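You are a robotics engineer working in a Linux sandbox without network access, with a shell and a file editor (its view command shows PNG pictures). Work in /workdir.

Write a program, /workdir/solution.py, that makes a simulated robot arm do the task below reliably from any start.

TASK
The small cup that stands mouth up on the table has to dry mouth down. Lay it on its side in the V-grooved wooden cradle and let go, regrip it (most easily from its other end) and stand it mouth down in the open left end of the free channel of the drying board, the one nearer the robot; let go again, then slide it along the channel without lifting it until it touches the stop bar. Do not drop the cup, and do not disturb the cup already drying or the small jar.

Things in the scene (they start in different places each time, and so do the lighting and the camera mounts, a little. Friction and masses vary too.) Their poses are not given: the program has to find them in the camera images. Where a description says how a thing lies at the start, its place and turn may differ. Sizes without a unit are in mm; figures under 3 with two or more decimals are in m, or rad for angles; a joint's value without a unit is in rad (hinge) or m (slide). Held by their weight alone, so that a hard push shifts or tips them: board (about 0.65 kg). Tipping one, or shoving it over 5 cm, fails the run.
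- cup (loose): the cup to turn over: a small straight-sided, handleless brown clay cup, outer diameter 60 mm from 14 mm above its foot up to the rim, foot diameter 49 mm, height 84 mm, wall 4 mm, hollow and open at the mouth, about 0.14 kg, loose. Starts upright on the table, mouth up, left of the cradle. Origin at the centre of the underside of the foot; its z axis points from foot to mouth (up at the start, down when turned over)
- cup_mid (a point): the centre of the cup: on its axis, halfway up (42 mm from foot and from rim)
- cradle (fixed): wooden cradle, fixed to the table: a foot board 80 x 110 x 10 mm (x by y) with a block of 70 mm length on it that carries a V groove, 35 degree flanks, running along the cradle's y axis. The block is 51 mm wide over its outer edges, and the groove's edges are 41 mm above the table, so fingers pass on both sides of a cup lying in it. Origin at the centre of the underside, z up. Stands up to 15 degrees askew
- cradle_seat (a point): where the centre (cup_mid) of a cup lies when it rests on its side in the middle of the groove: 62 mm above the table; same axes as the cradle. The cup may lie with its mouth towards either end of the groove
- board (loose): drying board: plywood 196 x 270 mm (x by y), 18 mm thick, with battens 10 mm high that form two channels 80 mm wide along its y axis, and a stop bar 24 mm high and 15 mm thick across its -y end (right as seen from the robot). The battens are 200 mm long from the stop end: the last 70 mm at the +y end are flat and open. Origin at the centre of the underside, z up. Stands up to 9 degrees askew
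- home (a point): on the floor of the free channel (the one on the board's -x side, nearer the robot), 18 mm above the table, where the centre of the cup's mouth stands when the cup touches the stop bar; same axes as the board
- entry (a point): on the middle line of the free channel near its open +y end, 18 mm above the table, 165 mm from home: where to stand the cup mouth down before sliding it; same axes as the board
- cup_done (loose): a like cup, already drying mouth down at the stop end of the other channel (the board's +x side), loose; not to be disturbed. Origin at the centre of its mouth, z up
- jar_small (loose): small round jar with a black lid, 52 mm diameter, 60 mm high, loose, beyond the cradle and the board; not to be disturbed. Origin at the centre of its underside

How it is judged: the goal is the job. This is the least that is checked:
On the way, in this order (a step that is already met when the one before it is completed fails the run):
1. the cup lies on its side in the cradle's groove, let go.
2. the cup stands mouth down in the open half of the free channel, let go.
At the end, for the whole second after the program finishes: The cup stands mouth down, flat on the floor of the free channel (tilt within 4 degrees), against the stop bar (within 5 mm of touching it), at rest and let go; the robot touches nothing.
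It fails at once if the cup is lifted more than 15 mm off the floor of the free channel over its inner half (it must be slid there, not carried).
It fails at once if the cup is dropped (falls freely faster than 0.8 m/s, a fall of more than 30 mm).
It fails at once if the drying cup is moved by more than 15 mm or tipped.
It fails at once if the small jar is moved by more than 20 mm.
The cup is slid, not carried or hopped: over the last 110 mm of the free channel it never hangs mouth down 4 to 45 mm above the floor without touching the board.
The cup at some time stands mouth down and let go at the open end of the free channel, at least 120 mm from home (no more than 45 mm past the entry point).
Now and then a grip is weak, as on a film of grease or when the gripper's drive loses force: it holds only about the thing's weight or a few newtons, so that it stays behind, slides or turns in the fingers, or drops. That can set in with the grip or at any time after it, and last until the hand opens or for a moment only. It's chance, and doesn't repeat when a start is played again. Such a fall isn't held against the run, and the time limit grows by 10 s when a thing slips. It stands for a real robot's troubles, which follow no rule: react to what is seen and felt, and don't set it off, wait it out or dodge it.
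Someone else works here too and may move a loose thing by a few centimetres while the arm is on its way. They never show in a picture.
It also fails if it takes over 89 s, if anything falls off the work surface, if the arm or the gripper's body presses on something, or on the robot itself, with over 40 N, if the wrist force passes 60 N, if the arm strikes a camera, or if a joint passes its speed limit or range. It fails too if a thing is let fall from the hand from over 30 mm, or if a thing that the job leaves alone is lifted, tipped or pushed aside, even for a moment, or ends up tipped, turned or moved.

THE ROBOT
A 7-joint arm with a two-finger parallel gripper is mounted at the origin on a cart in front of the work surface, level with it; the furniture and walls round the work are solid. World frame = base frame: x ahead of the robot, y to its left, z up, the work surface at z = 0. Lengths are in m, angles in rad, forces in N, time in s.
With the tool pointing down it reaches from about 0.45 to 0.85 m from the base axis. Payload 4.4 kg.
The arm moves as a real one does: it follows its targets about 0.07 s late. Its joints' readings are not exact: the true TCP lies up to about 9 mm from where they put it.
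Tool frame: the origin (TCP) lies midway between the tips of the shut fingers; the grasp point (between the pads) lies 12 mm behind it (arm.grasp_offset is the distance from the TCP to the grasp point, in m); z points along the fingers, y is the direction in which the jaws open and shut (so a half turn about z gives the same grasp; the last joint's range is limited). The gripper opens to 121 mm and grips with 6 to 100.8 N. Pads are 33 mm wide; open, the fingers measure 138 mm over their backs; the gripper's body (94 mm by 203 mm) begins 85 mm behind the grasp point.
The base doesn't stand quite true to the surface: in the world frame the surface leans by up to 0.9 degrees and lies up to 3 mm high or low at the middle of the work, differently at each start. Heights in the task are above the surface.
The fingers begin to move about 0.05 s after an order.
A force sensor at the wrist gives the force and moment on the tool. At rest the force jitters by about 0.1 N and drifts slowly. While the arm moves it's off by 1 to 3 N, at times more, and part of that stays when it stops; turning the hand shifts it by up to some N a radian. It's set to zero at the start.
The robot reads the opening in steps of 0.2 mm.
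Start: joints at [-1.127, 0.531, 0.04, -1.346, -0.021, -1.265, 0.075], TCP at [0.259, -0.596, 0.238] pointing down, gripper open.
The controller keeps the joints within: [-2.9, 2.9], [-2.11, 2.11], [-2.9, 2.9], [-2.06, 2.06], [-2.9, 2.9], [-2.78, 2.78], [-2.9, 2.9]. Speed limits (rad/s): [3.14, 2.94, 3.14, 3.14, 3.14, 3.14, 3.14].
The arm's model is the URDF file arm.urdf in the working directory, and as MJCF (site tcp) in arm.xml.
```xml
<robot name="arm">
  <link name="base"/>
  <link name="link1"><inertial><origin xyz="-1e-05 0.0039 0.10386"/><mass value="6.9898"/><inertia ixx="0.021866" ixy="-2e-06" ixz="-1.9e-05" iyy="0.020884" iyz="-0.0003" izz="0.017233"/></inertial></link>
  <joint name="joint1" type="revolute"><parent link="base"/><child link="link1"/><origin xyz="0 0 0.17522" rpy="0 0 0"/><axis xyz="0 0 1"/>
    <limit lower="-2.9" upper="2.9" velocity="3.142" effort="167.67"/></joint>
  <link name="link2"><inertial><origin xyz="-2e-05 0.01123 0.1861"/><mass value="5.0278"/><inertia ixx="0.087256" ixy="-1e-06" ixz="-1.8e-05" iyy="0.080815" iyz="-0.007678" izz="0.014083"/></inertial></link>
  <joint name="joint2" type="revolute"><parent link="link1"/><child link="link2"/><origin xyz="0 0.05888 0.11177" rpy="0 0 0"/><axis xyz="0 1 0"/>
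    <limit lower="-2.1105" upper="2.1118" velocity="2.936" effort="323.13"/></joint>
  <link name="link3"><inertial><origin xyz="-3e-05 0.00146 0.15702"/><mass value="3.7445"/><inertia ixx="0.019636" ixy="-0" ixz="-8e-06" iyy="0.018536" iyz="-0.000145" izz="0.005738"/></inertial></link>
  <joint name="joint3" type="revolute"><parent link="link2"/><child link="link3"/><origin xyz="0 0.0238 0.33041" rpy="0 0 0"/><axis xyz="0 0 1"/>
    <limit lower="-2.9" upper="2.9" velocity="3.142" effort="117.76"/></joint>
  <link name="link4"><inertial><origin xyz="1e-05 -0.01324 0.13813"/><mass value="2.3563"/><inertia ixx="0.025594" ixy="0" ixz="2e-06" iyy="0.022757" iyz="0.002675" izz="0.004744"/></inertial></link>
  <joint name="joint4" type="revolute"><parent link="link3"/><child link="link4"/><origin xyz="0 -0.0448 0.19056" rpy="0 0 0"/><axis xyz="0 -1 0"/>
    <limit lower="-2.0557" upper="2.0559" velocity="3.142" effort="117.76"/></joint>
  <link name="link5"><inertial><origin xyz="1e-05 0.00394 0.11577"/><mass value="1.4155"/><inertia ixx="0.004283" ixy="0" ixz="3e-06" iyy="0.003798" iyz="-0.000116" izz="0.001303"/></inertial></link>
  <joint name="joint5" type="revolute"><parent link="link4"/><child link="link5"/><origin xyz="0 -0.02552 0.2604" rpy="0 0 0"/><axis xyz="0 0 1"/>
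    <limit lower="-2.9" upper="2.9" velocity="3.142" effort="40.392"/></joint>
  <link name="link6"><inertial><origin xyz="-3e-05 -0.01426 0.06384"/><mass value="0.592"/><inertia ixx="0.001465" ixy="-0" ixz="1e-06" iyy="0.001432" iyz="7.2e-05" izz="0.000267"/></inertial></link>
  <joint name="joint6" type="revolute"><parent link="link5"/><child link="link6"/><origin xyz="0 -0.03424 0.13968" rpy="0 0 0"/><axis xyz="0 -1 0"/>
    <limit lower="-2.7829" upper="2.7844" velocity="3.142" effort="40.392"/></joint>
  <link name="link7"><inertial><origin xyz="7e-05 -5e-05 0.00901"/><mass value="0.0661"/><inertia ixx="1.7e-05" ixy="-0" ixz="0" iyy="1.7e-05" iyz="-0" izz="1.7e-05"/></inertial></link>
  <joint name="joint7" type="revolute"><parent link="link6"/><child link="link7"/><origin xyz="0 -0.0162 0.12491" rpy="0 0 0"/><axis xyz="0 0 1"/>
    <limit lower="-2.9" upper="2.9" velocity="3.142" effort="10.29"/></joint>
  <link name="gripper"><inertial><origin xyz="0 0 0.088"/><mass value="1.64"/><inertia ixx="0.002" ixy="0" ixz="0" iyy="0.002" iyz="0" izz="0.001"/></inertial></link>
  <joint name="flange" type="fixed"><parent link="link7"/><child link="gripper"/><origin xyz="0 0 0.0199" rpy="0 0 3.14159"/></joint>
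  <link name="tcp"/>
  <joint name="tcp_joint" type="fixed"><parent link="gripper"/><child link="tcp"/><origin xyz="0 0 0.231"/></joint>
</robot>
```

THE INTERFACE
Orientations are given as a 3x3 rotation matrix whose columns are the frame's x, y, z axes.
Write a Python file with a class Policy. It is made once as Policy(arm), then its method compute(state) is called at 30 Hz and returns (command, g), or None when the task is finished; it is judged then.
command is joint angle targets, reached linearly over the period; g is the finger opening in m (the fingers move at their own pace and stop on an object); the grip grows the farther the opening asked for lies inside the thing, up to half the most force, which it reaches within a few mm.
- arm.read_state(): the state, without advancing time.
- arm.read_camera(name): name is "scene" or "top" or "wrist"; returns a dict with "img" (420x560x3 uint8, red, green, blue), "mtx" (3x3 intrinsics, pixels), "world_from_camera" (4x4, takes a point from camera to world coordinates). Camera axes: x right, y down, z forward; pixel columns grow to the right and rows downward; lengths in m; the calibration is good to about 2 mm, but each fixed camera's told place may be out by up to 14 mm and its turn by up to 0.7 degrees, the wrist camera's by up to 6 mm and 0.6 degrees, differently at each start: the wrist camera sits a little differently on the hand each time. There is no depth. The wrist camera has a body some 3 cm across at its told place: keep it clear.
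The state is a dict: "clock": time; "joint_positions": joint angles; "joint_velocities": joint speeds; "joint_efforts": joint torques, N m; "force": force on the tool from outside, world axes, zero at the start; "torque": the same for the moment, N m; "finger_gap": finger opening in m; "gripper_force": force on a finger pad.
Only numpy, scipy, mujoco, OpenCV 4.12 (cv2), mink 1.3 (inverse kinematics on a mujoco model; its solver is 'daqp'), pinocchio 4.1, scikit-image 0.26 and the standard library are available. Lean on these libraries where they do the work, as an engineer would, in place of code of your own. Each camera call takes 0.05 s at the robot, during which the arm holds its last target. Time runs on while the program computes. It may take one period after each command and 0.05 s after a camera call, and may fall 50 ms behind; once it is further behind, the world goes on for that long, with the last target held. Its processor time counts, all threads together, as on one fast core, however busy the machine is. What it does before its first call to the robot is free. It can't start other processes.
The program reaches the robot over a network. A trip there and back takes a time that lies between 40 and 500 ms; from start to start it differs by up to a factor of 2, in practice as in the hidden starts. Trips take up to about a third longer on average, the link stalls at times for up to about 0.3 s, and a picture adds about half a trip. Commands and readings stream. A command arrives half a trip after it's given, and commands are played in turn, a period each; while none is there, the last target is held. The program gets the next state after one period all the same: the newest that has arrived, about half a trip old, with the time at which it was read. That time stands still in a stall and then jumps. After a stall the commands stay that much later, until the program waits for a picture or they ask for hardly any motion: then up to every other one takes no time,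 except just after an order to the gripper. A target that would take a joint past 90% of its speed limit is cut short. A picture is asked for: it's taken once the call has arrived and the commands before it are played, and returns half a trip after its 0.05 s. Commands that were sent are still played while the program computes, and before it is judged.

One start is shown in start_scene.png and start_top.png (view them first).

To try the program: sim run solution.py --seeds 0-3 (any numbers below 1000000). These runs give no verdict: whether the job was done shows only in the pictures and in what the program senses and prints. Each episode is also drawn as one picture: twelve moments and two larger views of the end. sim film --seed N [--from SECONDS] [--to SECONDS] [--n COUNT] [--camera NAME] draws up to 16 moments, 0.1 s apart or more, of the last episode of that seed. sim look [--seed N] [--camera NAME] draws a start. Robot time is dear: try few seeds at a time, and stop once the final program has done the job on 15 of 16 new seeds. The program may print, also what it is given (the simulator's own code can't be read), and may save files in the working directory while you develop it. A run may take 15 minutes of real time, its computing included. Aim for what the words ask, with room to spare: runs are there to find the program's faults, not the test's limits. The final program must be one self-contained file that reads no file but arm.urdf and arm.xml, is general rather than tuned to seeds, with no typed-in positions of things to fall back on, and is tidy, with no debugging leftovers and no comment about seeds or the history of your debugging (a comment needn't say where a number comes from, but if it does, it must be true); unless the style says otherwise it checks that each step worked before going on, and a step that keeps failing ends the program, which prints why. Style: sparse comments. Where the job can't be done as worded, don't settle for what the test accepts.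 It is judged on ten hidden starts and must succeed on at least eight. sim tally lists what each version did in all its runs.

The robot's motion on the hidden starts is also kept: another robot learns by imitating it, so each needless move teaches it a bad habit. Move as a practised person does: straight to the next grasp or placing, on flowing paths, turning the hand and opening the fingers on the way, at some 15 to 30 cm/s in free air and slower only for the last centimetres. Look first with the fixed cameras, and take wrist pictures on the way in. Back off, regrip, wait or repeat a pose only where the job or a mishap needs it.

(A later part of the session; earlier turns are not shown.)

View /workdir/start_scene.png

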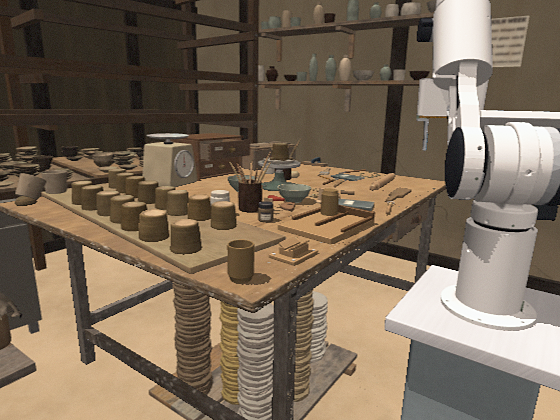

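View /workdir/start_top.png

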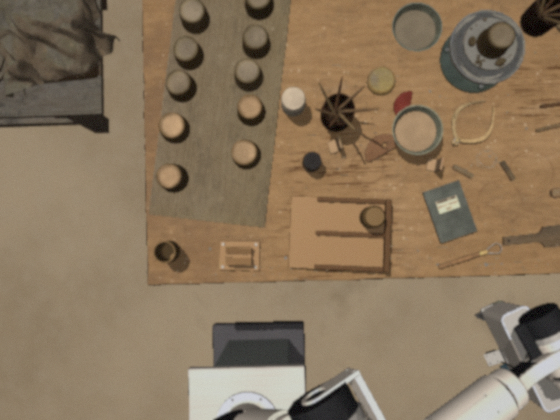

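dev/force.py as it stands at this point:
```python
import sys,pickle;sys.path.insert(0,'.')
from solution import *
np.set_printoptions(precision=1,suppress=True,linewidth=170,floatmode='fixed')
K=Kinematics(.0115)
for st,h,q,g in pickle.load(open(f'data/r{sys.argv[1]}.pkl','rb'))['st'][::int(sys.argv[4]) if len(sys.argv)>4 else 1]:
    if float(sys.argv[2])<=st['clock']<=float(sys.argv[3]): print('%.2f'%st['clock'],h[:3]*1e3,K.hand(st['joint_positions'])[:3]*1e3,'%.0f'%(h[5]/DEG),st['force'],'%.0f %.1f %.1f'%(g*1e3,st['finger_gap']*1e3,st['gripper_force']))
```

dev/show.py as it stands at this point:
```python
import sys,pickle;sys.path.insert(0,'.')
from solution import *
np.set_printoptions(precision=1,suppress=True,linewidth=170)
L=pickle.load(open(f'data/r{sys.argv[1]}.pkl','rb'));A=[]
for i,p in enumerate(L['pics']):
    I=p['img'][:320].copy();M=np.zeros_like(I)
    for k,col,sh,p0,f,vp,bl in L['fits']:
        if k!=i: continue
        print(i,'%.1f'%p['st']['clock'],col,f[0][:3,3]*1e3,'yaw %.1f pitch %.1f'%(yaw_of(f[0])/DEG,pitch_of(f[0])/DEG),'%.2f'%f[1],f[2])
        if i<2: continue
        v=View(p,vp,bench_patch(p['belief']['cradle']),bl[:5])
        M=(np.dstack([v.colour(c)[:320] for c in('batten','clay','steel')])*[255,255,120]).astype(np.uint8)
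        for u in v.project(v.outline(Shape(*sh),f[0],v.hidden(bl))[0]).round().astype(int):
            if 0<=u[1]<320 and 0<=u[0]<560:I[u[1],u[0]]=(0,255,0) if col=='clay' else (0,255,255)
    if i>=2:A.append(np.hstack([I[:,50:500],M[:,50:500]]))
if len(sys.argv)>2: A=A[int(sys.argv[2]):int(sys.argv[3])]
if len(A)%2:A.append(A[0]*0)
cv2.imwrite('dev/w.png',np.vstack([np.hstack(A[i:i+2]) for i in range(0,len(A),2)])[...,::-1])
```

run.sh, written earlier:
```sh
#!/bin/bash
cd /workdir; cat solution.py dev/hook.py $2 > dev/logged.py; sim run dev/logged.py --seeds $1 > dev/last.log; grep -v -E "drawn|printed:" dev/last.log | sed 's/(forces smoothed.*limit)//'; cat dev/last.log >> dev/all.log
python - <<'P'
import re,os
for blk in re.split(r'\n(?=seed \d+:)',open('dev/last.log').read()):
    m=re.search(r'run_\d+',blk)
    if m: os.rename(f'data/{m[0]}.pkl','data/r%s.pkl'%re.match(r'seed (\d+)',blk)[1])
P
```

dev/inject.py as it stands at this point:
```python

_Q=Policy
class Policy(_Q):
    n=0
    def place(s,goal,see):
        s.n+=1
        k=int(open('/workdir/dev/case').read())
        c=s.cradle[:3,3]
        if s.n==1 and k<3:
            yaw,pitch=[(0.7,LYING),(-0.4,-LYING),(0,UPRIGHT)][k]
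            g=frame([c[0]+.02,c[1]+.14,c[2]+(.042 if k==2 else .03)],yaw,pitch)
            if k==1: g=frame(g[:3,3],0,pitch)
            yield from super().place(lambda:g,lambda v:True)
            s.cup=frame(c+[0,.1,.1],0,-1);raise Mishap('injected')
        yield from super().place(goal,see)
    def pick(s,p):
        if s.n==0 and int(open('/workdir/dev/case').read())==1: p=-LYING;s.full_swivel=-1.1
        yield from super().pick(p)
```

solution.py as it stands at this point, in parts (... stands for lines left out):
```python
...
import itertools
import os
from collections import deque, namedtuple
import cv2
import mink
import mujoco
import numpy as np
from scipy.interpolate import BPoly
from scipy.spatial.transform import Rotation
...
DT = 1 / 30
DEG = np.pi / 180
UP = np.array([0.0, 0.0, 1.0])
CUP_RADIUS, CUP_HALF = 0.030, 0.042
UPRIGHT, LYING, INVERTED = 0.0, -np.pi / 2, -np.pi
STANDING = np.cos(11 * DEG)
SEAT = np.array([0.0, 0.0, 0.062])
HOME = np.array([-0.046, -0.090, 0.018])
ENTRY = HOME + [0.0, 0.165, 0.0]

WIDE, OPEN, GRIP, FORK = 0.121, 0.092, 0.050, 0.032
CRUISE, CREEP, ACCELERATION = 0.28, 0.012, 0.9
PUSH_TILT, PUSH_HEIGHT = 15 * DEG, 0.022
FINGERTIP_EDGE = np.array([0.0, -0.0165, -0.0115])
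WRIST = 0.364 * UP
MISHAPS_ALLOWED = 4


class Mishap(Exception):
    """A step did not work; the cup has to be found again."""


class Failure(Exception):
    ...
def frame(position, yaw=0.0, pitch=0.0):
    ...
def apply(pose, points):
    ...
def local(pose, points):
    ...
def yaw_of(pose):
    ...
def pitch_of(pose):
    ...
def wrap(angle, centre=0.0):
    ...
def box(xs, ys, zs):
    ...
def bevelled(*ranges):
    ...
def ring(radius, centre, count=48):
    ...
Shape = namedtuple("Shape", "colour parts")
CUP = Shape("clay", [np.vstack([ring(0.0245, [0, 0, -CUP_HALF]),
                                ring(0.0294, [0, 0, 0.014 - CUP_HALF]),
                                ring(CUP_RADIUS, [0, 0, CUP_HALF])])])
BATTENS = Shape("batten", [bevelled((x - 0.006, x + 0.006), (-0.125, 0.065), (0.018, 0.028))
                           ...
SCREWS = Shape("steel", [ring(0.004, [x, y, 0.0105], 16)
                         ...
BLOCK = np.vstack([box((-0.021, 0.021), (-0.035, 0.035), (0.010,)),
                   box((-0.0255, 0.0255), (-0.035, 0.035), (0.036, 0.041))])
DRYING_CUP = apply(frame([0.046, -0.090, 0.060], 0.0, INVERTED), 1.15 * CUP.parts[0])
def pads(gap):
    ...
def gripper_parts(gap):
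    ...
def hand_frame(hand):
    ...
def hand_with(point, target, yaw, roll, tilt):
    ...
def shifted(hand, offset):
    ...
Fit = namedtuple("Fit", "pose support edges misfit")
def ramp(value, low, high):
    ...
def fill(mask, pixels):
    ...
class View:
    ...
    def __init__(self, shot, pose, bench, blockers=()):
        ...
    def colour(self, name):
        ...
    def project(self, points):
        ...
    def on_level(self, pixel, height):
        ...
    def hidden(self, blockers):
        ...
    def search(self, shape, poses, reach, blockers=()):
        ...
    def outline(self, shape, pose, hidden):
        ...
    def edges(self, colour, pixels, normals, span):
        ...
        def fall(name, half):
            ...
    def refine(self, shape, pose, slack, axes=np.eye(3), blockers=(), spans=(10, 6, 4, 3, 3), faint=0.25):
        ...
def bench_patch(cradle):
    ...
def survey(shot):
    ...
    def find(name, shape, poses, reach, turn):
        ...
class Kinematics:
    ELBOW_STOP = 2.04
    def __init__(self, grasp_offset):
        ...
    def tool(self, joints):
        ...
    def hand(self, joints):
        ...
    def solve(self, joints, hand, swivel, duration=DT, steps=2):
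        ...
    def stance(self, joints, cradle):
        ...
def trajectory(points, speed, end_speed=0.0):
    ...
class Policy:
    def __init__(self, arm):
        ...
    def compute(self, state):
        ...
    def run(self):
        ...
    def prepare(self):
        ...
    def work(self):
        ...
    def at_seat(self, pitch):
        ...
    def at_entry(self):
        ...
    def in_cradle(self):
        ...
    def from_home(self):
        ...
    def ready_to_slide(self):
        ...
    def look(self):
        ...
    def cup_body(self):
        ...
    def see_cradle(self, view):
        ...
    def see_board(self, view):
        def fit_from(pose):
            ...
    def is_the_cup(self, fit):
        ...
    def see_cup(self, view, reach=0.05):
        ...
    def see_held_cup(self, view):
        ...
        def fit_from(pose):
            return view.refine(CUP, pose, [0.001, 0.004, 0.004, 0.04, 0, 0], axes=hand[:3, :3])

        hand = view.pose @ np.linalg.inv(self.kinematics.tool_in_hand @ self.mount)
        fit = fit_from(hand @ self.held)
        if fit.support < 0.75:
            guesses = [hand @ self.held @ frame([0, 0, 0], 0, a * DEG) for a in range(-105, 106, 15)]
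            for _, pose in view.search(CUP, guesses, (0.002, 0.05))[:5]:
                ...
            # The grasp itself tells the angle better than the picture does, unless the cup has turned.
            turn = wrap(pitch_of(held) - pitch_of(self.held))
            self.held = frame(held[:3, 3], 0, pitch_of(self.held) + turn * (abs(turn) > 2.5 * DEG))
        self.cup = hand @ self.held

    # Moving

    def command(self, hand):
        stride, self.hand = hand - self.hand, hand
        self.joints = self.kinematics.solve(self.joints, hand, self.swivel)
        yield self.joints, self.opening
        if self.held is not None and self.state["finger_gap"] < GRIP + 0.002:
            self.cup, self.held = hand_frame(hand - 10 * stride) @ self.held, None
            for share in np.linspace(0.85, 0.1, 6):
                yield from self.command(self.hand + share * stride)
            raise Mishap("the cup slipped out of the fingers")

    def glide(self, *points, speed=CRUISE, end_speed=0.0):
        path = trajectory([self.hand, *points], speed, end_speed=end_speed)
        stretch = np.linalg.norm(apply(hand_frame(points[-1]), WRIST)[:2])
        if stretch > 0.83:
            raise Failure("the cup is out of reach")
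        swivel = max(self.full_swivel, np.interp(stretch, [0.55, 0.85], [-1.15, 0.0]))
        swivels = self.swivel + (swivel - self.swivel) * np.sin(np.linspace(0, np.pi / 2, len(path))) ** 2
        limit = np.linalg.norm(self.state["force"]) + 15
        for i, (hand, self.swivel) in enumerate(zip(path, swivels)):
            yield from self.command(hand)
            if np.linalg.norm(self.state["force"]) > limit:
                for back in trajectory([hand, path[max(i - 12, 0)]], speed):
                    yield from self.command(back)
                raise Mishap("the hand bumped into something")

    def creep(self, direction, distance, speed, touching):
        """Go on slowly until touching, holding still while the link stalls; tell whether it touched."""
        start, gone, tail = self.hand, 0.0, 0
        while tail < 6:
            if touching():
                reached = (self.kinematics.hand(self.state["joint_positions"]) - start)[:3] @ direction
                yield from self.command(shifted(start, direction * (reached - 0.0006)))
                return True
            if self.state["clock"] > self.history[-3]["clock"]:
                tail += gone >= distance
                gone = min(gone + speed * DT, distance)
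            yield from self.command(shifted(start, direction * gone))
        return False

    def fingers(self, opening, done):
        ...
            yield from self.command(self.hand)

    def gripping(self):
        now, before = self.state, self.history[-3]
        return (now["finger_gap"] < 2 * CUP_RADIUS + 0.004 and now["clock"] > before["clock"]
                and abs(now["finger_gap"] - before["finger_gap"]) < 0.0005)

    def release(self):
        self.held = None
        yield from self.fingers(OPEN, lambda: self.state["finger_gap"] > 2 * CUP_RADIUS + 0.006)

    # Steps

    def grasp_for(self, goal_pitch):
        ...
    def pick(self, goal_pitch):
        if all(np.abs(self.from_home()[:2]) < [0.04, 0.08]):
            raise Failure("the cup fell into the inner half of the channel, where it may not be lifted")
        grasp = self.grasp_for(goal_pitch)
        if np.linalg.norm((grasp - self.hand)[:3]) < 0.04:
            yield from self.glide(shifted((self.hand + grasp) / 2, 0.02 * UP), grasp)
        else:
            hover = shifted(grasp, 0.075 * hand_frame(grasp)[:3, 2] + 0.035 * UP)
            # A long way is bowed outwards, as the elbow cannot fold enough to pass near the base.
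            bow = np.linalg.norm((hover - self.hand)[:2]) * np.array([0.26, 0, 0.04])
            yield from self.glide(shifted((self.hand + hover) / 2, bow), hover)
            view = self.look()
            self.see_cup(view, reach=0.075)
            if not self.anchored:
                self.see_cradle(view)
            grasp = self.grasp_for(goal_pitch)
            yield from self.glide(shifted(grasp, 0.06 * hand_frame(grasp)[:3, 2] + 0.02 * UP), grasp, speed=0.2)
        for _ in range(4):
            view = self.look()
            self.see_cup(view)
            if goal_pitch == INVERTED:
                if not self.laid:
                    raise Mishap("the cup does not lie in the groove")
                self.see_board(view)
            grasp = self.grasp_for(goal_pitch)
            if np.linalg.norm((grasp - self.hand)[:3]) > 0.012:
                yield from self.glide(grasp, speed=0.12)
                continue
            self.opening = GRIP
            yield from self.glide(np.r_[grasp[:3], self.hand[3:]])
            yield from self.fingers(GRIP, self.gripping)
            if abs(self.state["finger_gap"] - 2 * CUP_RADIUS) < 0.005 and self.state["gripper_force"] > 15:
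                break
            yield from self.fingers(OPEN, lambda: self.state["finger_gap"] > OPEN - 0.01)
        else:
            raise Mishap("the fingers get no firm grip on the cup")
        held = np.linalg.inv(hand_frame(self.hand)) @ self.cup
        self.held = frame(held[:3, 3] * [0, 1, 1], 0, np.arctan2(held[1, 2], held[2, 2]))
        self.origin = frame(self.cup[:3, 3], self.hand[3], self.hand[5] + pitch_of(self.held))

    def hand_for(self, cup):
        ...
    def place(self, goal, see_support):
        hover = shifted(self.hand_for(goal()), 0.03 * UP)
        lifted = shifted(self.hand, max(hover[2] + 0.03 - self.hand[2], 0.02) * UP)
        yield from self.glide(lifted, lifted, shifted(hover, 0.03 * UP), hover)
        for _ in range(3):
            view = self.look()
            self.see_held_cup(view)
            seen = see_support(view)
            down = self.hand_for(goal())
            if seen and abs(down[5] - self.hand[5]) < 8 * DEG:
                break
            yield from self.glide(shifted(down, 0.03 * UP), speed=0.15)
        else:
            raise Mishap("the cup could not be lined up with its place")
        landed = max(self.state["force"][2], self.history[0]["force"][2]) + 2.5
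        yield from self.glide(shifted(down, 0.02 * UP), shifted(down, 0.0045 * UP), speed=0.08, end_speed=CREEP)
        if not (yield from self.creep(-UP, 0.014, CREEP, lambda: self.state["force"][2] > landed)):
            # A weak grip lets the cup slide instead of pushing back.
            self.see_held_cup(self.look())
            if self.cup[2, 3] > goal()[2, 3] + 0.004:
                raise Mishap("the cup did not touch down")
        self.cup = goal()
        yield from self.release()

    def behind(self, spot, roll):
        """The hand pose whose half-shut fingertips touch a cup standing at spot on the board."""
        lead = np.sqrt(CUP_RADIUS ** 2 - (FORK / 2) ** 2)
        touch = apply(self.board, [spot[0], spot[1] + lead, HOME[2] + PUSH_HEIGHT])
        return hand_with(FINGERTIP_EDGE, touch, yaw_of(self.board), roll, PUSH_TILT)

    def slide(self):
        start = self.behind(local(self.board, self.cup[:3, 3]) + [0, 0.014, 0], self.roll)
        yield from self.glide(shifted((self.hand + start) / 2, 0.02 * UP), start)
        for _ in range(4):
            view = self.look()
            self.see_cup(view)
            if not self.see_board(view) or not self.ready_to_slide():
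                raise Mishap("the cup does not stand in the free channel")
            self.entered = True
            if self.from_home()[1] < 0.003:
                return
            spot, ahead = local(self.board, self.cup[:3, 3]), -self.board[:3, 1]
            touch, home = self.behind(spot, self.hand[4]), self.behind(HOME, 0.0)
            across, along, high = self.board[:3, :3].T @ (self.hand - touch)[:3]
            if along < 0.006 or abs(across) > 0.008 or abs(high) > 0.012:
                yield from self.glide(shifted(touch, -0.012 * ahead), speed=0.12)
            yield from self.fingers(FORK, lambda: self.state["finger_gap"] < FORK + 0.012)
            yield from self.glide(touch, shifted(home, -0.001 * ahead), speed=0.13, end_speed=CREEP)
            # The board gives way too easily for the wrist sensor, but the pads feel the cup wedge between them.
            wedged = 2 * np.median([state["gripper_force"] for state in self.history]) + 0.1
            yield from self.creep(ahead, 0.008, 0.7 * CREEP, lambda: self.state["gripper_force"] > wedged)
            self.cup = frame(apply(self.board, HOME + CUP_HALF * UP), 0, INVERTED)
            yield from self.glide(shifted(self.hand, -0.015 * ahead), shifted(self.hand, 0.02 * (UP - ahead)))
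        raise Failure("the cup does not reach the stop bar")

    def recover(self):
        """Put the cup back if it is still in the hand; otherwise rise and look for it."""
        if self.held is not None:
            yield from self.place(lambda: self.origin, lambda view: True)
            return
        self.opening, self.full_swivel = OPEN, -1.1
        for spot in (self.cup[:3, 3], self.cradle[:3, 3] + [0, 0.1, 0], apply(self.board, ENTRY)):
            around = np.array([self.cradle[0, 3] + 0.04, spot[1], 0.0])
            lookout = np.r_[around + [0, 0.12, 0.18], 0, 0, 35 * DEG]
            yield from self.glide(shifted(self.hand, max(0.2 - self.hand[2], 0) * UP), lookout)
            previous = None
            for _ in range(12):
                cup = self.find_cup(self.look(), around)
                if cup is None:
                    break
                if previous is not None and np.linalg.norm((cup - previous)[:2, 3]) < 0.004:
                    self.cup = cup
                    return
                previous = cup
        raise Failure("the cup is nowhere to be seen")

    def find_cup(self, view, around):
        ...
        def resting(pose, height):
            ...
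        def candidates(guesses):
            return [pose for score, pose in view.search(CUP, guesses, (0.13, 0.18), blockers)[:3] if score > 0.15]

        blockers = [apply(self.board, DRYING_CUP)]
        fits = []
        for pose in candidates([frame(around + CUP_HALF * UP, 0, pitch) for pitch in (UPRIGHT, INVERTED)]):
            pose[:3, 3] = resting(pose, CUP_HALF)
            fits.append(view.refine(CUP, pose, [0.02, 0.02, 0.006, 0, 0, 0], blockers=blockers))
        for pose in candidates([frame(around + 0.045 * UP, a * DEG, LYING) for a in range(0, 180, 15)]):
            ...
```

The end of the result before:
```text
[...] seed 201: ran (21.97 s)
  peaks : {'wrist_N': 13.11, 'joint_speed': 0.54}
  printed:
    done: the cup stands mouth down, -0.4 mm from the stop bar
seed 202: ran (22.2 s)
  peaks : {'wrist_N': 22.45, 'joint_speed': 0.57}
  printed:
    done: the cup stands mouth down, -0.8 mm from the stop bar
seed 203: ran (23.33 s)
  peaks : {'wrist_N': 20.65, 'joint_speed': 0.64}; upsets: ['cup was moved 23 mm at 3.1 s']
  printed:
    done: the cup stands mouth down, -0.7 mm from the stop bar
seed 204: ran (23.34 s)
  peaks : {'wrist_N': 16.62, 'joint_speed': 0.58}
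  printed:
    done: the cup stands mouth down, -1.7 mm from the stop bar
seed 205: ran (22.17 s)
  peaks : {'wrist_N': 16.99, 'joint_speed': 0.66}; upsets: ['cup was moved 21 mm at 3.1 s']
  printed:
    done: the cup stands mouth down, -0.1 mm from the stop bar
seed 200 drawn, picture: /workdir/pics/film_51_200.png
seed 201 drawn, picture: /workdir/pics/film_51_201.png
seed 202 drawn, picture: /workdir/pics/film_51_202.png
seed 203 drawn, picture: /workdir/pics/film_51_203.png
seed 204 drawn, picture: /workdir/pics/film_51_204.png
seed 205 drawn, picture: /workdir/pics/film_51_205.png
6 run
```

```bash
cd /workdir; python dev/force.py 17 10.6 13.9 2; python dev/force.py 17 17.3 19.8 4; python dev/show.py 17 2 8 | grep -v "pitch -[5-9]" | sed -n 5,30p
```

View /workdir/dev/w.png

```text
10.62 [427.0 228.1 133.7] [434.1 228.2 136.9] 45 [-1.0  0.8 -1.8] 92 92.0 0.0
10.70 [427.0 228.1 133.6] [428.3 228.9 133.2] 45 [-1.1  0.3 -1.5] 92 92.0 0.0
10.94 [426.9 227.8 132.8] [426.9 228.7 133.8] 45 [ 0.2 -0.2  0.0] 92 92.0 0.0
11.01 [426.8 226.6 130.0] [427.0 228.5 134.0] 45 [ 0.1 -0.1 -0.1] 92 92.0 0.0
11.07 [426.7 223.7 123.7] [427.1 228.3 134.0] 45 [0.4 0.2 0.0] 92 92.0 0.0
11.15 [426.5 219.0 114.4] [426.9 227.7 133.0] 45 [0.1 0.5 0.9] 92 92.0 0.0
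11.22 [426.3 212.8 103.3] [427.2 226.0 129.0] 45 [0.4 0.9 1.6] 92 92.0 0.0
11.28 [426.2 206.1  91.8] [427.3 222.3 121.5] 45 [0.3 0.3 1.1] 92 92.0 0.0
11.34 [426.1 199.1  80.5] [427.0 217.5 112.4] 45 [ 0.4 -0.0  0.4] 92 92.0 0.0
11.42 [426.1 191.9  69.3] [426.4 210.0  99.2] 45 [ 0.4 -0.7 -0.3] 92 92.0 0.0
11.47 [426.0 185.1  59.0] [426.0 204.0  89.7] 45 [-0.1 -0.2  0.4] 92 92.0 0.0
11.54 [426.0 179.7  50.8] [426.0 197.3  78.7] 45 [0.1 0.3 0.1] 92 92.0 0.0
11.62 [426.0 176.3  45.8] [425.9 189.3  66.4] 45 [-0.7 -0.7 -0.1] 92 92.0 0.0
11.68 [426.0 174.9  43.8] [425.7 183.2  57.5] 45 [-0.6 -1.4 -0.7] 92 92.0 0.0
11.74 [426.0 174.7  43.4] [425.5 177.4  49.5] 45 [-0.0 -1.2 -1.2] 92 92.0 0.0
11.99 [426.0 174.4  43.2] [425.8 173.1  43.3] 45 [ 0.1 -0.4 -0.0] 50 92.0 0.0
12.05 [426.1 173.6  42.3] [426.0 173.8  43.6] 45 [ 0.3 -0.3  0.2] 50 92.0 0.0
12.12 [426.3 172.7  41.4] [426.0 174.6  43.6] 45 [ 0.4 -0.1 -0.2] 50 89.3 0.0
12.19 [426.3 172.4  41.1] [426.0 174.8  43.2] 45 [-0.0 -0.0  0.2] 50 80.6 0.0
12.26 [426.3 172.4  41.1] [426.6 174.4  42.4] 45 [0.1 0.5 0.1] 50 70.2 0.0
12.31 [426.3 172.4  41.1] [426.7 173.8  41.7] 45 [ 0.5 -0.1 -0.2] 50 62.0 0.1
12.38 [426.3 172.4  41.1] [426.7 172.8  41.6] 45 [-0.0  0.3  2.5] 50 60.3 50.4
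12.46 [426.3 172.4  41.5] [426.8 172.5  41.6] 45 [-0.1  0.7  3.2] 50 60.3 50.4
12.53 [426.3 172.4  43.7] [426.8 172.5  41.5] 45 [0.5 0.1 1.5] 50 60.5 28.3
12.59 [426.3 172.3  49.2] [426.6 172.5  41.3] 45 [ 0.2 -0.1  0.1] 50 61.2 4.0
12.66 [426.3 172.2  58.8] [426.5 172.5  41.4] 45 [ 0.1 -0.3 -0.7] 50 61.2 3.1
12.72 [426.4 171.4  72.1] [426.2 172.5  43.3] 44 [ 0.5  0.3 -1.9] 50 61.2 3.0
12.78 [426.5 168.4  86.6] [425.8 172.2  48.4] 43 [ 0.3  0.2 -1.9] 50 60.0 2.7
12.86 [426.8 162.7  97.0] [425.8 171.8  60.1] 40 [ 1.3  1.1 -2.0] 50 58.6 2.8
12.93 [427.2 156.1 103.1] [426.0 171.1  73.6] 36 [ 0.9  1.8 -1.5] 50 58.3 3.0
12.99 [427.6 149.2 106.9] [425.9 168.6  87.0] 32 [-0.4  2.2 -0.5] 50 58.3 3.0
13.06 [427.9 142.2 109.5] [426.4 163.2  97.6] 28 [0.6 1.1 1.2] 50 58.3 3.0
13.11 [428.3 135.2 111.2] [426.7 158.2 103.2] 24 [0.3 0.6 1.4] 50 58.1 2.9
13.19 [428.7 128.7 112.5] [427.1 149.2 109.0] 20 [0.2 0.7 1.6] 50 51.8 0.0
13.25 [428.9 124.3 113.3] [427.2 143.0 111.2] 18 [ 0.0 -0.3  1.0] 50 50.6 0.0
13.32 [429.0 122.0 113.8] [427.5 135.0 113.0] 17 [-0.0 -0.4  0.3] 50 50.1 0.0
13.39 [429.1 121.7 113.9] [427.8 128.0 114.8] 16 [-0.1 -1.7  0.3] 92 50.1 0.0
13.45 [429.1 121.7 114.7] [428.3 123.4 116.2] 16 [ 0.1 -1.8  1.1] 92 50.1 0.0
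13.53 [429.1 121.8 117.9] [428.8 120.3 117.0] 17 [ 0.2 -1.9  1.1] 92 50.1 0.0
13.58 [429.3 122.4 124.8] [428.9 120.2 116.5] 17 [-0.6 -0.4  0.4] 92 53.5 0.0
13.66 [429.9 124.7 135.4] [428.9 120.5 116.1] 17 [ 0.2  0.2 -1.0] 92 63.9 0.0
13.72 [431.6 130.7 148.4] [428.7 120.4 118.1] 18 [-0.0 -0.4 -1.7] 92 73.3 0.0
13.79 [434.6 141.4 160.8] [428.4 121.2 125.7] 19 [-0.7 -0.8 -1.9] 92 85.4 0.0
13.86 [438.5 155.4 170.1] [429.2 124.0 137.3] 20 [-0.8 -2.1 -1.7] 92 90.3 0.0
17.43 [425.8 168.8  42.3] [425.8 168.2  42.6] 45 [-0.2 -0.2 -0.1] 50 92.0 0.0
17.56 [426.0 167.4  41.2] [425.9 169.5  42.6] 45 [-0.0  0.4 -0.1] 50 84.2 0.0
17.69 [426.0 167.4  41.1] [426.1 168.9  41.9] 45 [-0.0 -0.0  0.1] 50 63.4 0.0
17.82 [426.0 167.4  41.1] [426.3 167.9  41.6] 45 [-0.0  0.7  2.5] 50 58.3 50.4
17.96 [426.0 167.4  41.1] [426.3 167.7  41.5] 45 [-0.3  0.2 -0.4] 50 59.5 0.0
18.09 [426.0 167.4  43.4] [426.1 167.6  41.2] 45 [-0.0 -0.0 -0.1] 50 67.3 0.0
18.21 [426.0 167.3  57.7] [426.0 167.5  41.2] 45 [-0.0  0.0 -0.4] 50 68.0 0.0
18.35 [426.2 163.9  85.3] [425.7 166.9  47.8] 43 [ 0.3  0.0 -2.0] 50 68.0 0.0
18.49 [426.9 152.2 102.6] [425.9 166.0  72.4] 36 [ 0.0  1.7 -1.0] 50 68.0 0.0
18.62 [427.7 138.7 109.3] [426.3 158.9  96.9] 28 [0.3 0.9 1.6] 50 68.0 0.0
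18.76 [428.5 125.0 112.4] [426.9 145.4 108.8] 20 [-0.6 -0.0  1.2] 50 68.0 0.0
18.88 [429.3 111.4 113.8] [427.3 133.3 112.5] 12 [ 0.1  0.3 -0.0] 50 68.0 0.0
19.02 [430.0  97.7 114.1] [428.0 118.7 114.6] 5 [-0.2  0.3  0.4] 50 68.0 0.0
19.12 [430.8  84.0 113.7] [428.8 107.0 115.7] -3 [ 0.3 -0.4 -0.1] 50 68.0 0.0
19.29 [431.6  70.3 112.6] [431.0  88.6 117.2] -11 [-0.2 -3.6  1.8] 50 52.3 0.0
19.43 [432.1  61.7 111.7] [430.8  82.7 115.4] -16 [-0.2  1.3 -0.2] 50 50.1 0.0
19.56 [432.2  60.5 112.1] [431.3  68.2 115.1] -17 [ 0.3 -1.4  0.4] 92 50.1 0.0
19.69 [432.3  60.9 120.5] [431.3  55.8 111.8] -17 [ 0.5 -2.2 -0.4] 92 50.1 0.0
2 4.3 clay [425.9 174.3  45.2] yaw 0.0 pitch 0.0 0.98 109
2 4.3 steel [435.1   9.4  -2. ] yaw 3.2 pitch 0.0 1.00 23
3 5.4 clay [426.4 172.6  43.9] yaw 0.0 pitch 0.0 0.94 119
4 9.7 clay [427.2 175.2  48.6] yaw 0.0 pitch 0.0 0.97 75
4 9.7 clay [427.2 173.9  59.6] yaw 0.0 pitch -180.0 0.97 75
4 9.7 clay [416.3 145.4 -36.5] yaw -24.8 pitch -101.3 0.75 49
4 9.7 clay [416.4 145.3 -36.3] yaw -23.2 pitch -102.6 0.77 49
4 9.7 clay [416.3 145.4 -36.5] yaw -25.6 pitch -100.8 0.74 48
5 9.9 clay [427.  175.1  48.6] yaw 0.0 pitch 0.0 0.92 69
5 9.9 clay [426.9 174.   60. ] yaw 0.0 pitch -180.0 0.92 69
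5 9.9 clay [424.5 159.2   6.1] yaw 147.8 pitch -101.4 0.48 33
6 10.9 clay [426.  174.7  46.4] yaw 0.0 pitch 0.0 0.98 107
7 11.9 clay [426.3 172.4  44.1] yaw 0.0 pitch 0.0 0.98 113
8 15.0 clay [426.3 169.7  46.5] yaw 0.0 pitch 0.0 1.00 93
8 15.0 clay [425.2 166.3  51.3] yaw 0.0 pitch -180.0 0.84 77
8 15.0 clay [421.5 154.4  28.2] yaw -10.7 pitch -117.9 0.77 67
8 15.0 clay [422.2 153.8  27.3] yaw -11.2 pitch -117.4 0.73 64
8 15.0 clay [422.5 154.6  29. ] yaw -12.8 pitch -118.2 0.72 63
9 15.2 clay [426.3 169.3  46. ] yaw 0.0 pitch 0.0 0.98 90
9 15.2 clay [425.1 166.4  51.5] yaw 0.0 pitch -180.0 0.85 78
9 15.2 clay [421.9 156.5  32.4] yaw -17.3 pitch -120.4 0.72 63
9 15.2 clay [424.2 154.   27.8] yaw -7.2 pitch -119.5 0.79 69
9 15.2 clay [423.5 157.8  29.4] yaw -178.9 pitch -109.1 0.51 40
9 15.2 clay [422.  156.4  32.2] yaw -15.8 pitch -120.3 0.70 62
10 16.3 clay [425.7 169.1  45.6] yaw 0.0 pitch 0.0 0.99 109
11 17.4 clay [426.  167.4  44.1] yaw 0.0 pitch 0.0 0.98 115
```

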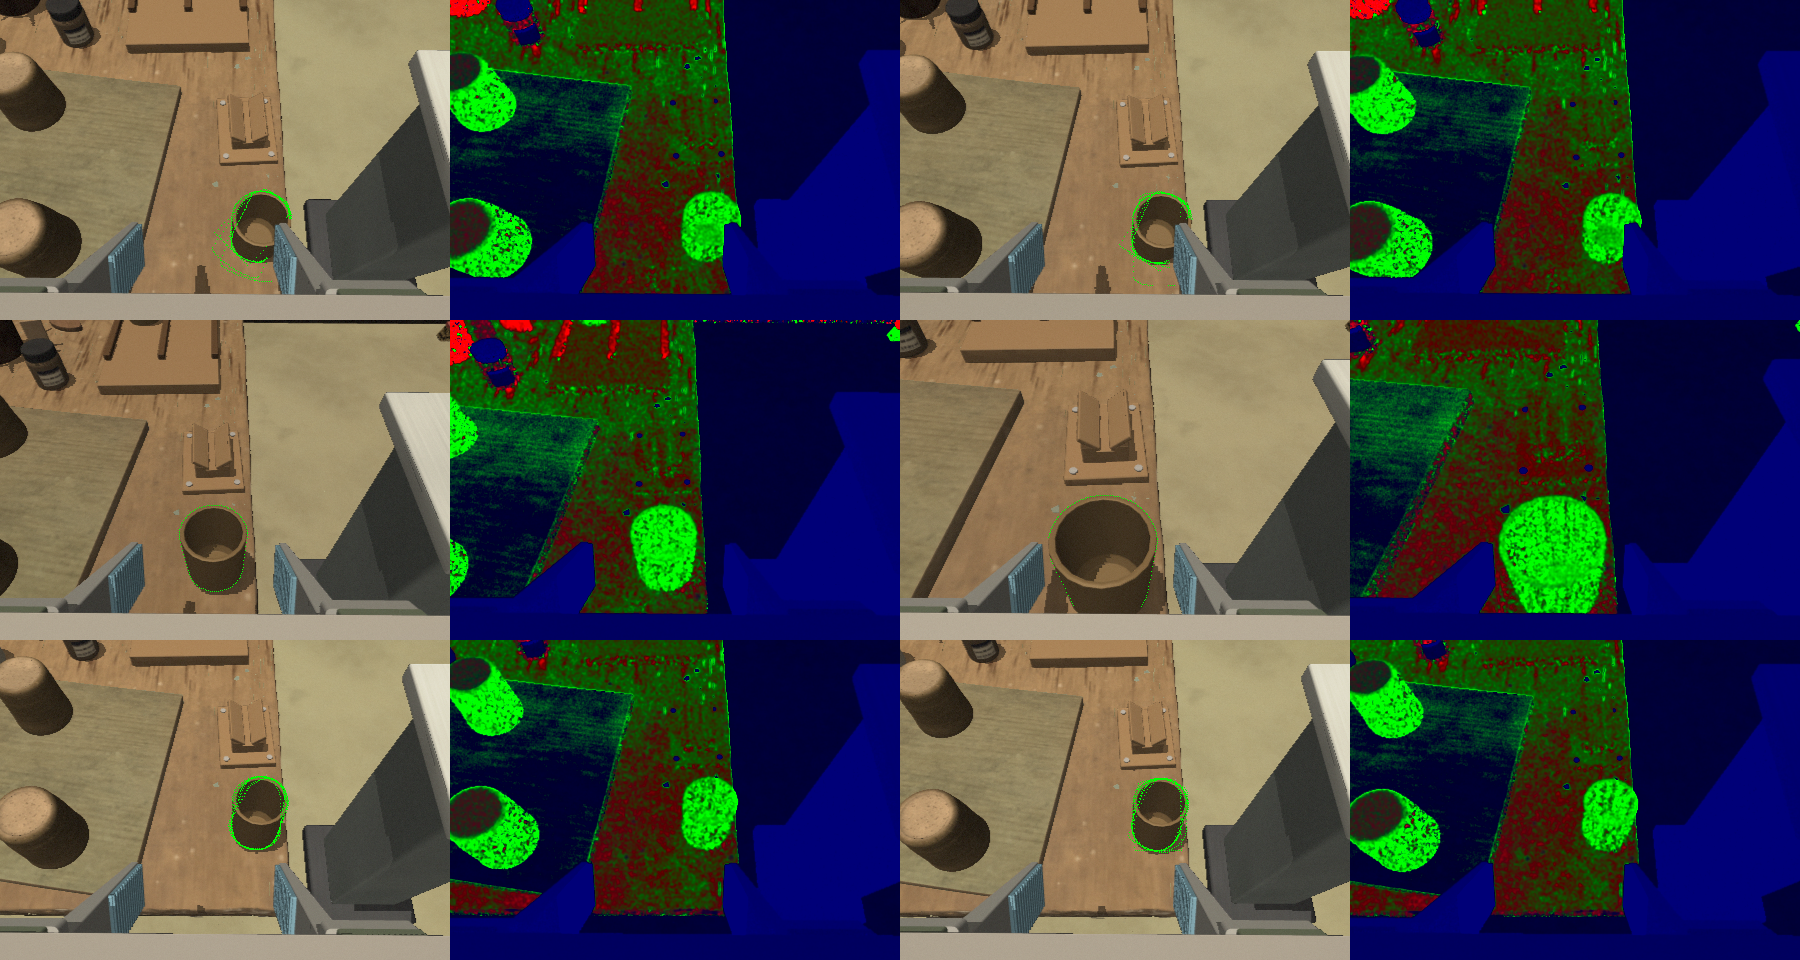

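```bash
cd /workdir; python dev/force.py 17 23.9 25.1 2 | awk '{print $1,$(NF-1),$NF}' | paste -s; python - <<'E'
s=open('solution.py').read()
def rep(a,b):
    global s
    assert a in s,a
    s=s.replace(a,b)
def between(a,b,new):
    global s
    i=s.index(a);j=s.index(b,i);s=s[:i]+new+s[j:]
between("    def command(","    def glide(",'''    def command(self, hand):
        self.stride, self.hand = hand - self.hand, hand
        self.joints = self.kinematics.solve(self.joints, hand, self.swivel)
        yield self.joints, self.opening
        if self.held is not None and self.state["finger_gap"] < GRIP + 0.002:
            self.cup, self.held = hand_frame(hand - 10 * self.stride) @ self.held, None
            yield from self.abort("the cup slipped out of the fingers")

    def abort(self, reason):
        for stride in np.outer(np.linspace(0.8, 0.1, 5), self.stride):
            yield from self.command(self.hand + stride)
        raise Mishap(reason)

''')
rep("    def glide(self, *points, speed=CRUISE, end_speed=0.0):\n",'''    def glide(self, *points, speed=CRUISE, end_speed=0.0, until=lambda: False):
        """Move smoothly, drawn by the points, to the last one; tell whether it got there."""
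''')
rep('''                raise Mishap("the hand bumped into something")
''','''                raise Mishap("the hand bumped into something")
            if until():
                return False
        return True
''')
rep('''    def release(self):''','''    def weak_at_lift_off(self):
        """Further on, the place ahead is the safer one to put the cup down."""
        return self.state["gripper_force"] < FIRM and np.linalg.norm(self.hand[:2] - self.origin[:2, 3]) < 0.012

    def release(self):''')
rep('self.state["gripper_force"] > 15','self.state["gripper_force"] > FIRM')
rep("MISHAPS_ALLOWED = 4","FIRM = 20.0\nMISHAPS_ALLOWED = 6")
rep('''        yield from self.glide(lifted, lifted, shifted(hover, 0.03 * UP), hover)
''','''        if not (yield from self.glide(lifted, lifted, shifted(hover, 0.03 * UP), hover, until=self.weak_at_lift_off)):
            yield from self.abort("the grip went weak")
        yield from self.set_down(goal, see_support)

    def set_down(self, goal, see_support=lambda view: True):
''')
between("        landed = max(","    def behind(",'''        drop = self.hand[2] - down[2]
        if drop > 0.004:
            landed = max(self.state["force"][2], self.history[0]["force"][2]) + 2.5
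            above = shifted(down, 0.0045 * UP)
            yield from self.glide(shifted(above, drop / 2 * UP), above, speed=0.08, end_speed=CREEP,
                                  until=lambda: self.state["force"][2] > landed + 2)
            if not (yield from self.creep(-UP, 0.014, CREEP, lambda: self.state["force"][2] > landed)):
                # A weak grip lets the cup slide instead of pushing back.
                self.see_held_cup(self.look())
                if self.cup[2, 3] > goal()[2, 3] + 0.006:
                    raise Mishap("the cup did not touch down")
            self.cup = goal()
        yield from self.release()

''')
rep('''            yield from self.place(lambda: self.origin, lambda view: True)
''','''            if np.linalg.norm(self.hand[:2] - self.origin[:2, 3]) > 0.03:
                self.see_held_cup(self.look())
                hover = shifted(self.hand_for(self.origin), 0.03 * UP)
                yield from self.glide(shifted(self.hand, 0.05 * UP), shifted(hover, 0.05 * UP), hover)
            yield from self.set_down(lambda: self.origin)
''')
rep('''            for _, pose in view.search(CUP, guesses, (0.002, 0.05))[:5]:''','''            matches = [pose for _, pose in view.search(CUP, guesses, (0.002, 0.05))[:5]]
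            sunk = [frame([0, 0, -depth]) @ hand @ self.held for depth in (0.012, 0.024, 0.036)]
            for pose in sunk + matches:''')
rep('''            yield from self.glide(shifted((self.hand + grasp) / 2, 0.02 * UP), grasp)''','''            yield from self.swing(grasp)''')
rep('''        yield from self.glide(shifted((self.hand + start) / 2, 0.02 * UP), start)''','''        yield from self.swing(start)''')
rep("(grasp - self.hand)[:3]) < 0.04","(grasp - self.hand)[:3]) < 0.06")
rep('''    def creep(''','''    def swing(self, hand):
        """Turn the open hand about the cup, rising a little on the way."""
        yield from self.glide(shifted((self.hand + hand) / 2, 0.015 * abs(hand[5] - self.hand[5]) * UP), hand)

    def creep(''')
rep("self.opening, self.full_swivel = OPEN, -1.1","self.opening, self.full_swivel = WIDE, -1.1")
rep("[self.cradle[0, 3] + 0.04, spot[1], 0.0]","[spot[0] + 0.01, spot[1], 0.0]")
rep('''                    self.cup = cup
                    return''','''                    self.cup, self.opening = cup, OPEN
                    return''')
rep('''            fits.append(view.refine(CUP, pose, [0.02, 0.02, 0.006, 0, 0, 0], blockers=blockers))
''','''            fit = view.refine(CUP, pose, [0.02, 0.02, 0.006, 0, 0, 0], blockers=blockers)
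            # Fitted the wrong way up, a standing cup floats or sinks.
            fits.append(fit._replace(misfit=fit.misfit + 10 * abs(fit.pose[2, 3] - pose[2, 3])))
''')
open('solution.py','w').write(s)
E
cat > dev/inject3.py <<'E'

_Q=Policy
class Policy(_Q):
    n=0;t=0;mode=0
    def place(s,goal,see):
        s.n+=1
        if s.n in(1,3): s.t=1;s.mode=s.n
        yield from super().place(goal,see)
    def release(s):
        s.t=0;yield from super().release()
    def compute(s,st):
        loose=(s.mode==1)==(open('/workdir/dev/case').read().strip()=='0')
        if s.t:
            s.t+=1
            if not loose and s.t>9: st=dict(st,gripper_force=3.)
        r=super().compute(st)
        return (r[0],.064) if r and s.t and loose else r
E
echo 0 > dev/case; dev/run.sh 13 dev/inject3.py; echo 1 > dev/case; dev/run.sh 10 dev/inject3.py; python dev/replay.py 13 10
```

```text
23.96 74.1 0.0	24.02 63.4 0.0	24.09 58.3 50.4	24.16 58.3 50.4	24.23 58.3 50.4	24.28 58.3 21.2	24.36 58.3 3.5	24.43 58.3 3.0	24.49 58.3 3.0	24.56 58.3 3.0	24.62 58.3 3.0	24.69 58.3 3.0	24.74 58.3 3.0	24.82 56.6 0.5	24.89 51.5 0.0	24.96 50.3 0.0	25.02 50.1 0.0	25.08 50.1 0.0
seed 13: ran (27.14 s, 0.07 s of it while the program computed)
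  peaks : {'wrist_N': 13.62, 'joint_speed': 0.67}; upsets: ['cup was moved 32 mm at 2.9 s']
    6.3 s: the grip went weak
    run_232850
    recovered [450. 116.  43.] [-0. -0.  1.]
    creep t=11.0 True 4.6 mm
    14.3 s: the grip went weak
    run_232850
    creep t=15.5 True 4.0 mm
    recovered [435.  13.  64.] [-0.25 -0.97  0.  ]
    creep t=20.2 True 5.8 mm
    creep t=25.0 True 1.4 mm
    done: the cup stands mouth down, 0.4 mm from the stop bar
    run_232850 stance -0.6 0 from_home [0.2 0.4 0.4] q4min -1.988
1 run
seed 10: ran (29.82 s, 0.07 s of it while the program computed)
  peaks : {'wrist_N': 25.1, 'joint_speed': 0.58}
    6.3 s: the grip went weak
    run_374346
    creep t=7.5 True 4.6 mm
    recovered [461.  56.  44.] [0. 0. 1.]
    creep t=12.1 True 1.6 mm
    15.7 s: the grip went weak
    run_374346
    creep t=17.8 False 14.0 mm
    recovered [458. -89.  65.] [ 0.18 -0.98 -0.  ]
    creep t=22.7 True 4.8 mm
    creep t=27.6 True 3.2 mm
    done: the cup stands mouth down, 0.2 mm from the stop bar
    run_374346 stance -0.9 0.1 from_home [0.8 0.2 0.2] q4min -2.040
1 run
13 2 | Cup [448.8 116.5  43.9] 0.0 0.97 101 n1 | steel0 [447.8  21.6   0.0] -14.9 0.00 0 n1 33ms
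13 3 | Cup [449.2 116.5  43.6] 0.0 0.90 116 n1 16ms
13 4 | held [449.6 116.4  43.3] -0.1 0.86 73 n1 4ms
13 5 | Cup [449.6 116.3  43.4] -0.1 0.87 111 n1 10ms
13 6 | held [447.1  20.2  90.6] -89.8 0.99 87 n1 | steel1 [438.1  10.7   5.8] -14.4 1.00 39 n1 13ms
13 7 | Cup [435.3  13.0  64.2] -90.0 1.00 80 n1 | board1 [ 547.9 -262.1   -3.4] 5.5 0.76 90 n1 17ms
13 8 | held [436.5  13.6  86.4] -90.5 1.00 57 n1 3ms
13 9 | Cup [435.2  12.3  63.5] -90.0 0.95 79 n2 | board1 [ 548.7 -271.4   -2.3] 5.8 0.74 81 n2 28ms
13 10 | held [ 493.9 -202.6   83.8] -180.1 1.00 59 n1 | board1 [ 550.6 -266.9    5.2] 5.8 0.87 135 n1 23ms
13 11 | Cup [ 497.1 -195.1   64.4] -180.0 1.00 167 n1 | board1 [ 550.3 -263.5    3.2] 6.0 0.78 90 n2 27ms
10 2 | Cup [460.9  57.2  45.1] 0.0 0.96 104 n1 | steel1 [457.4 -87.9  -1.2] 10.3 1.00 21 n1 13ms
10 3 | Cup [460.5  55.6  44.3] 0.0 0.95 122 n1 9ms
10 4 | held [461.2  55.3  55.1] -0.1 1.00 83 n1 4ms
10 5 | Cup [460.7  55.1  44.4] 0.0 0.97 113 n1 10ms
10 6 | held [456.0 -88.7  89.2] -90.0 0.99 82 n1 | steel1 [459.5 -90.7   5.9] 10.5 1.00 32 n1 11ms
10 7 | Cup [457.5 -88.9  64.5] -90.0 0.97 75 n1 | board1 [ 522.5 -306.2   -4.0] -2.4 0.79 103 n1 18ms
10 8 | held [457.1 -86.1  69.3] -92.8 0.94 47 n1 3ms
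10 9 | held [458.1 -91.2  61.3] -90.0 0.96 52 n1 3ms
10 10 | Cup [457.6 -89.5  63.6] -90.0 0.96 77 n1 | board1 [ 522.7 -305.8   -3.8] -2.4 0.84 108 n1 18ms
10 11 | held [ 477.8 -231.2   83.7] -179.9 1.00 56 n1 | board1 [ 523.8 -310.6    6.7] -2.7 0.86 133 n1 22ms
```

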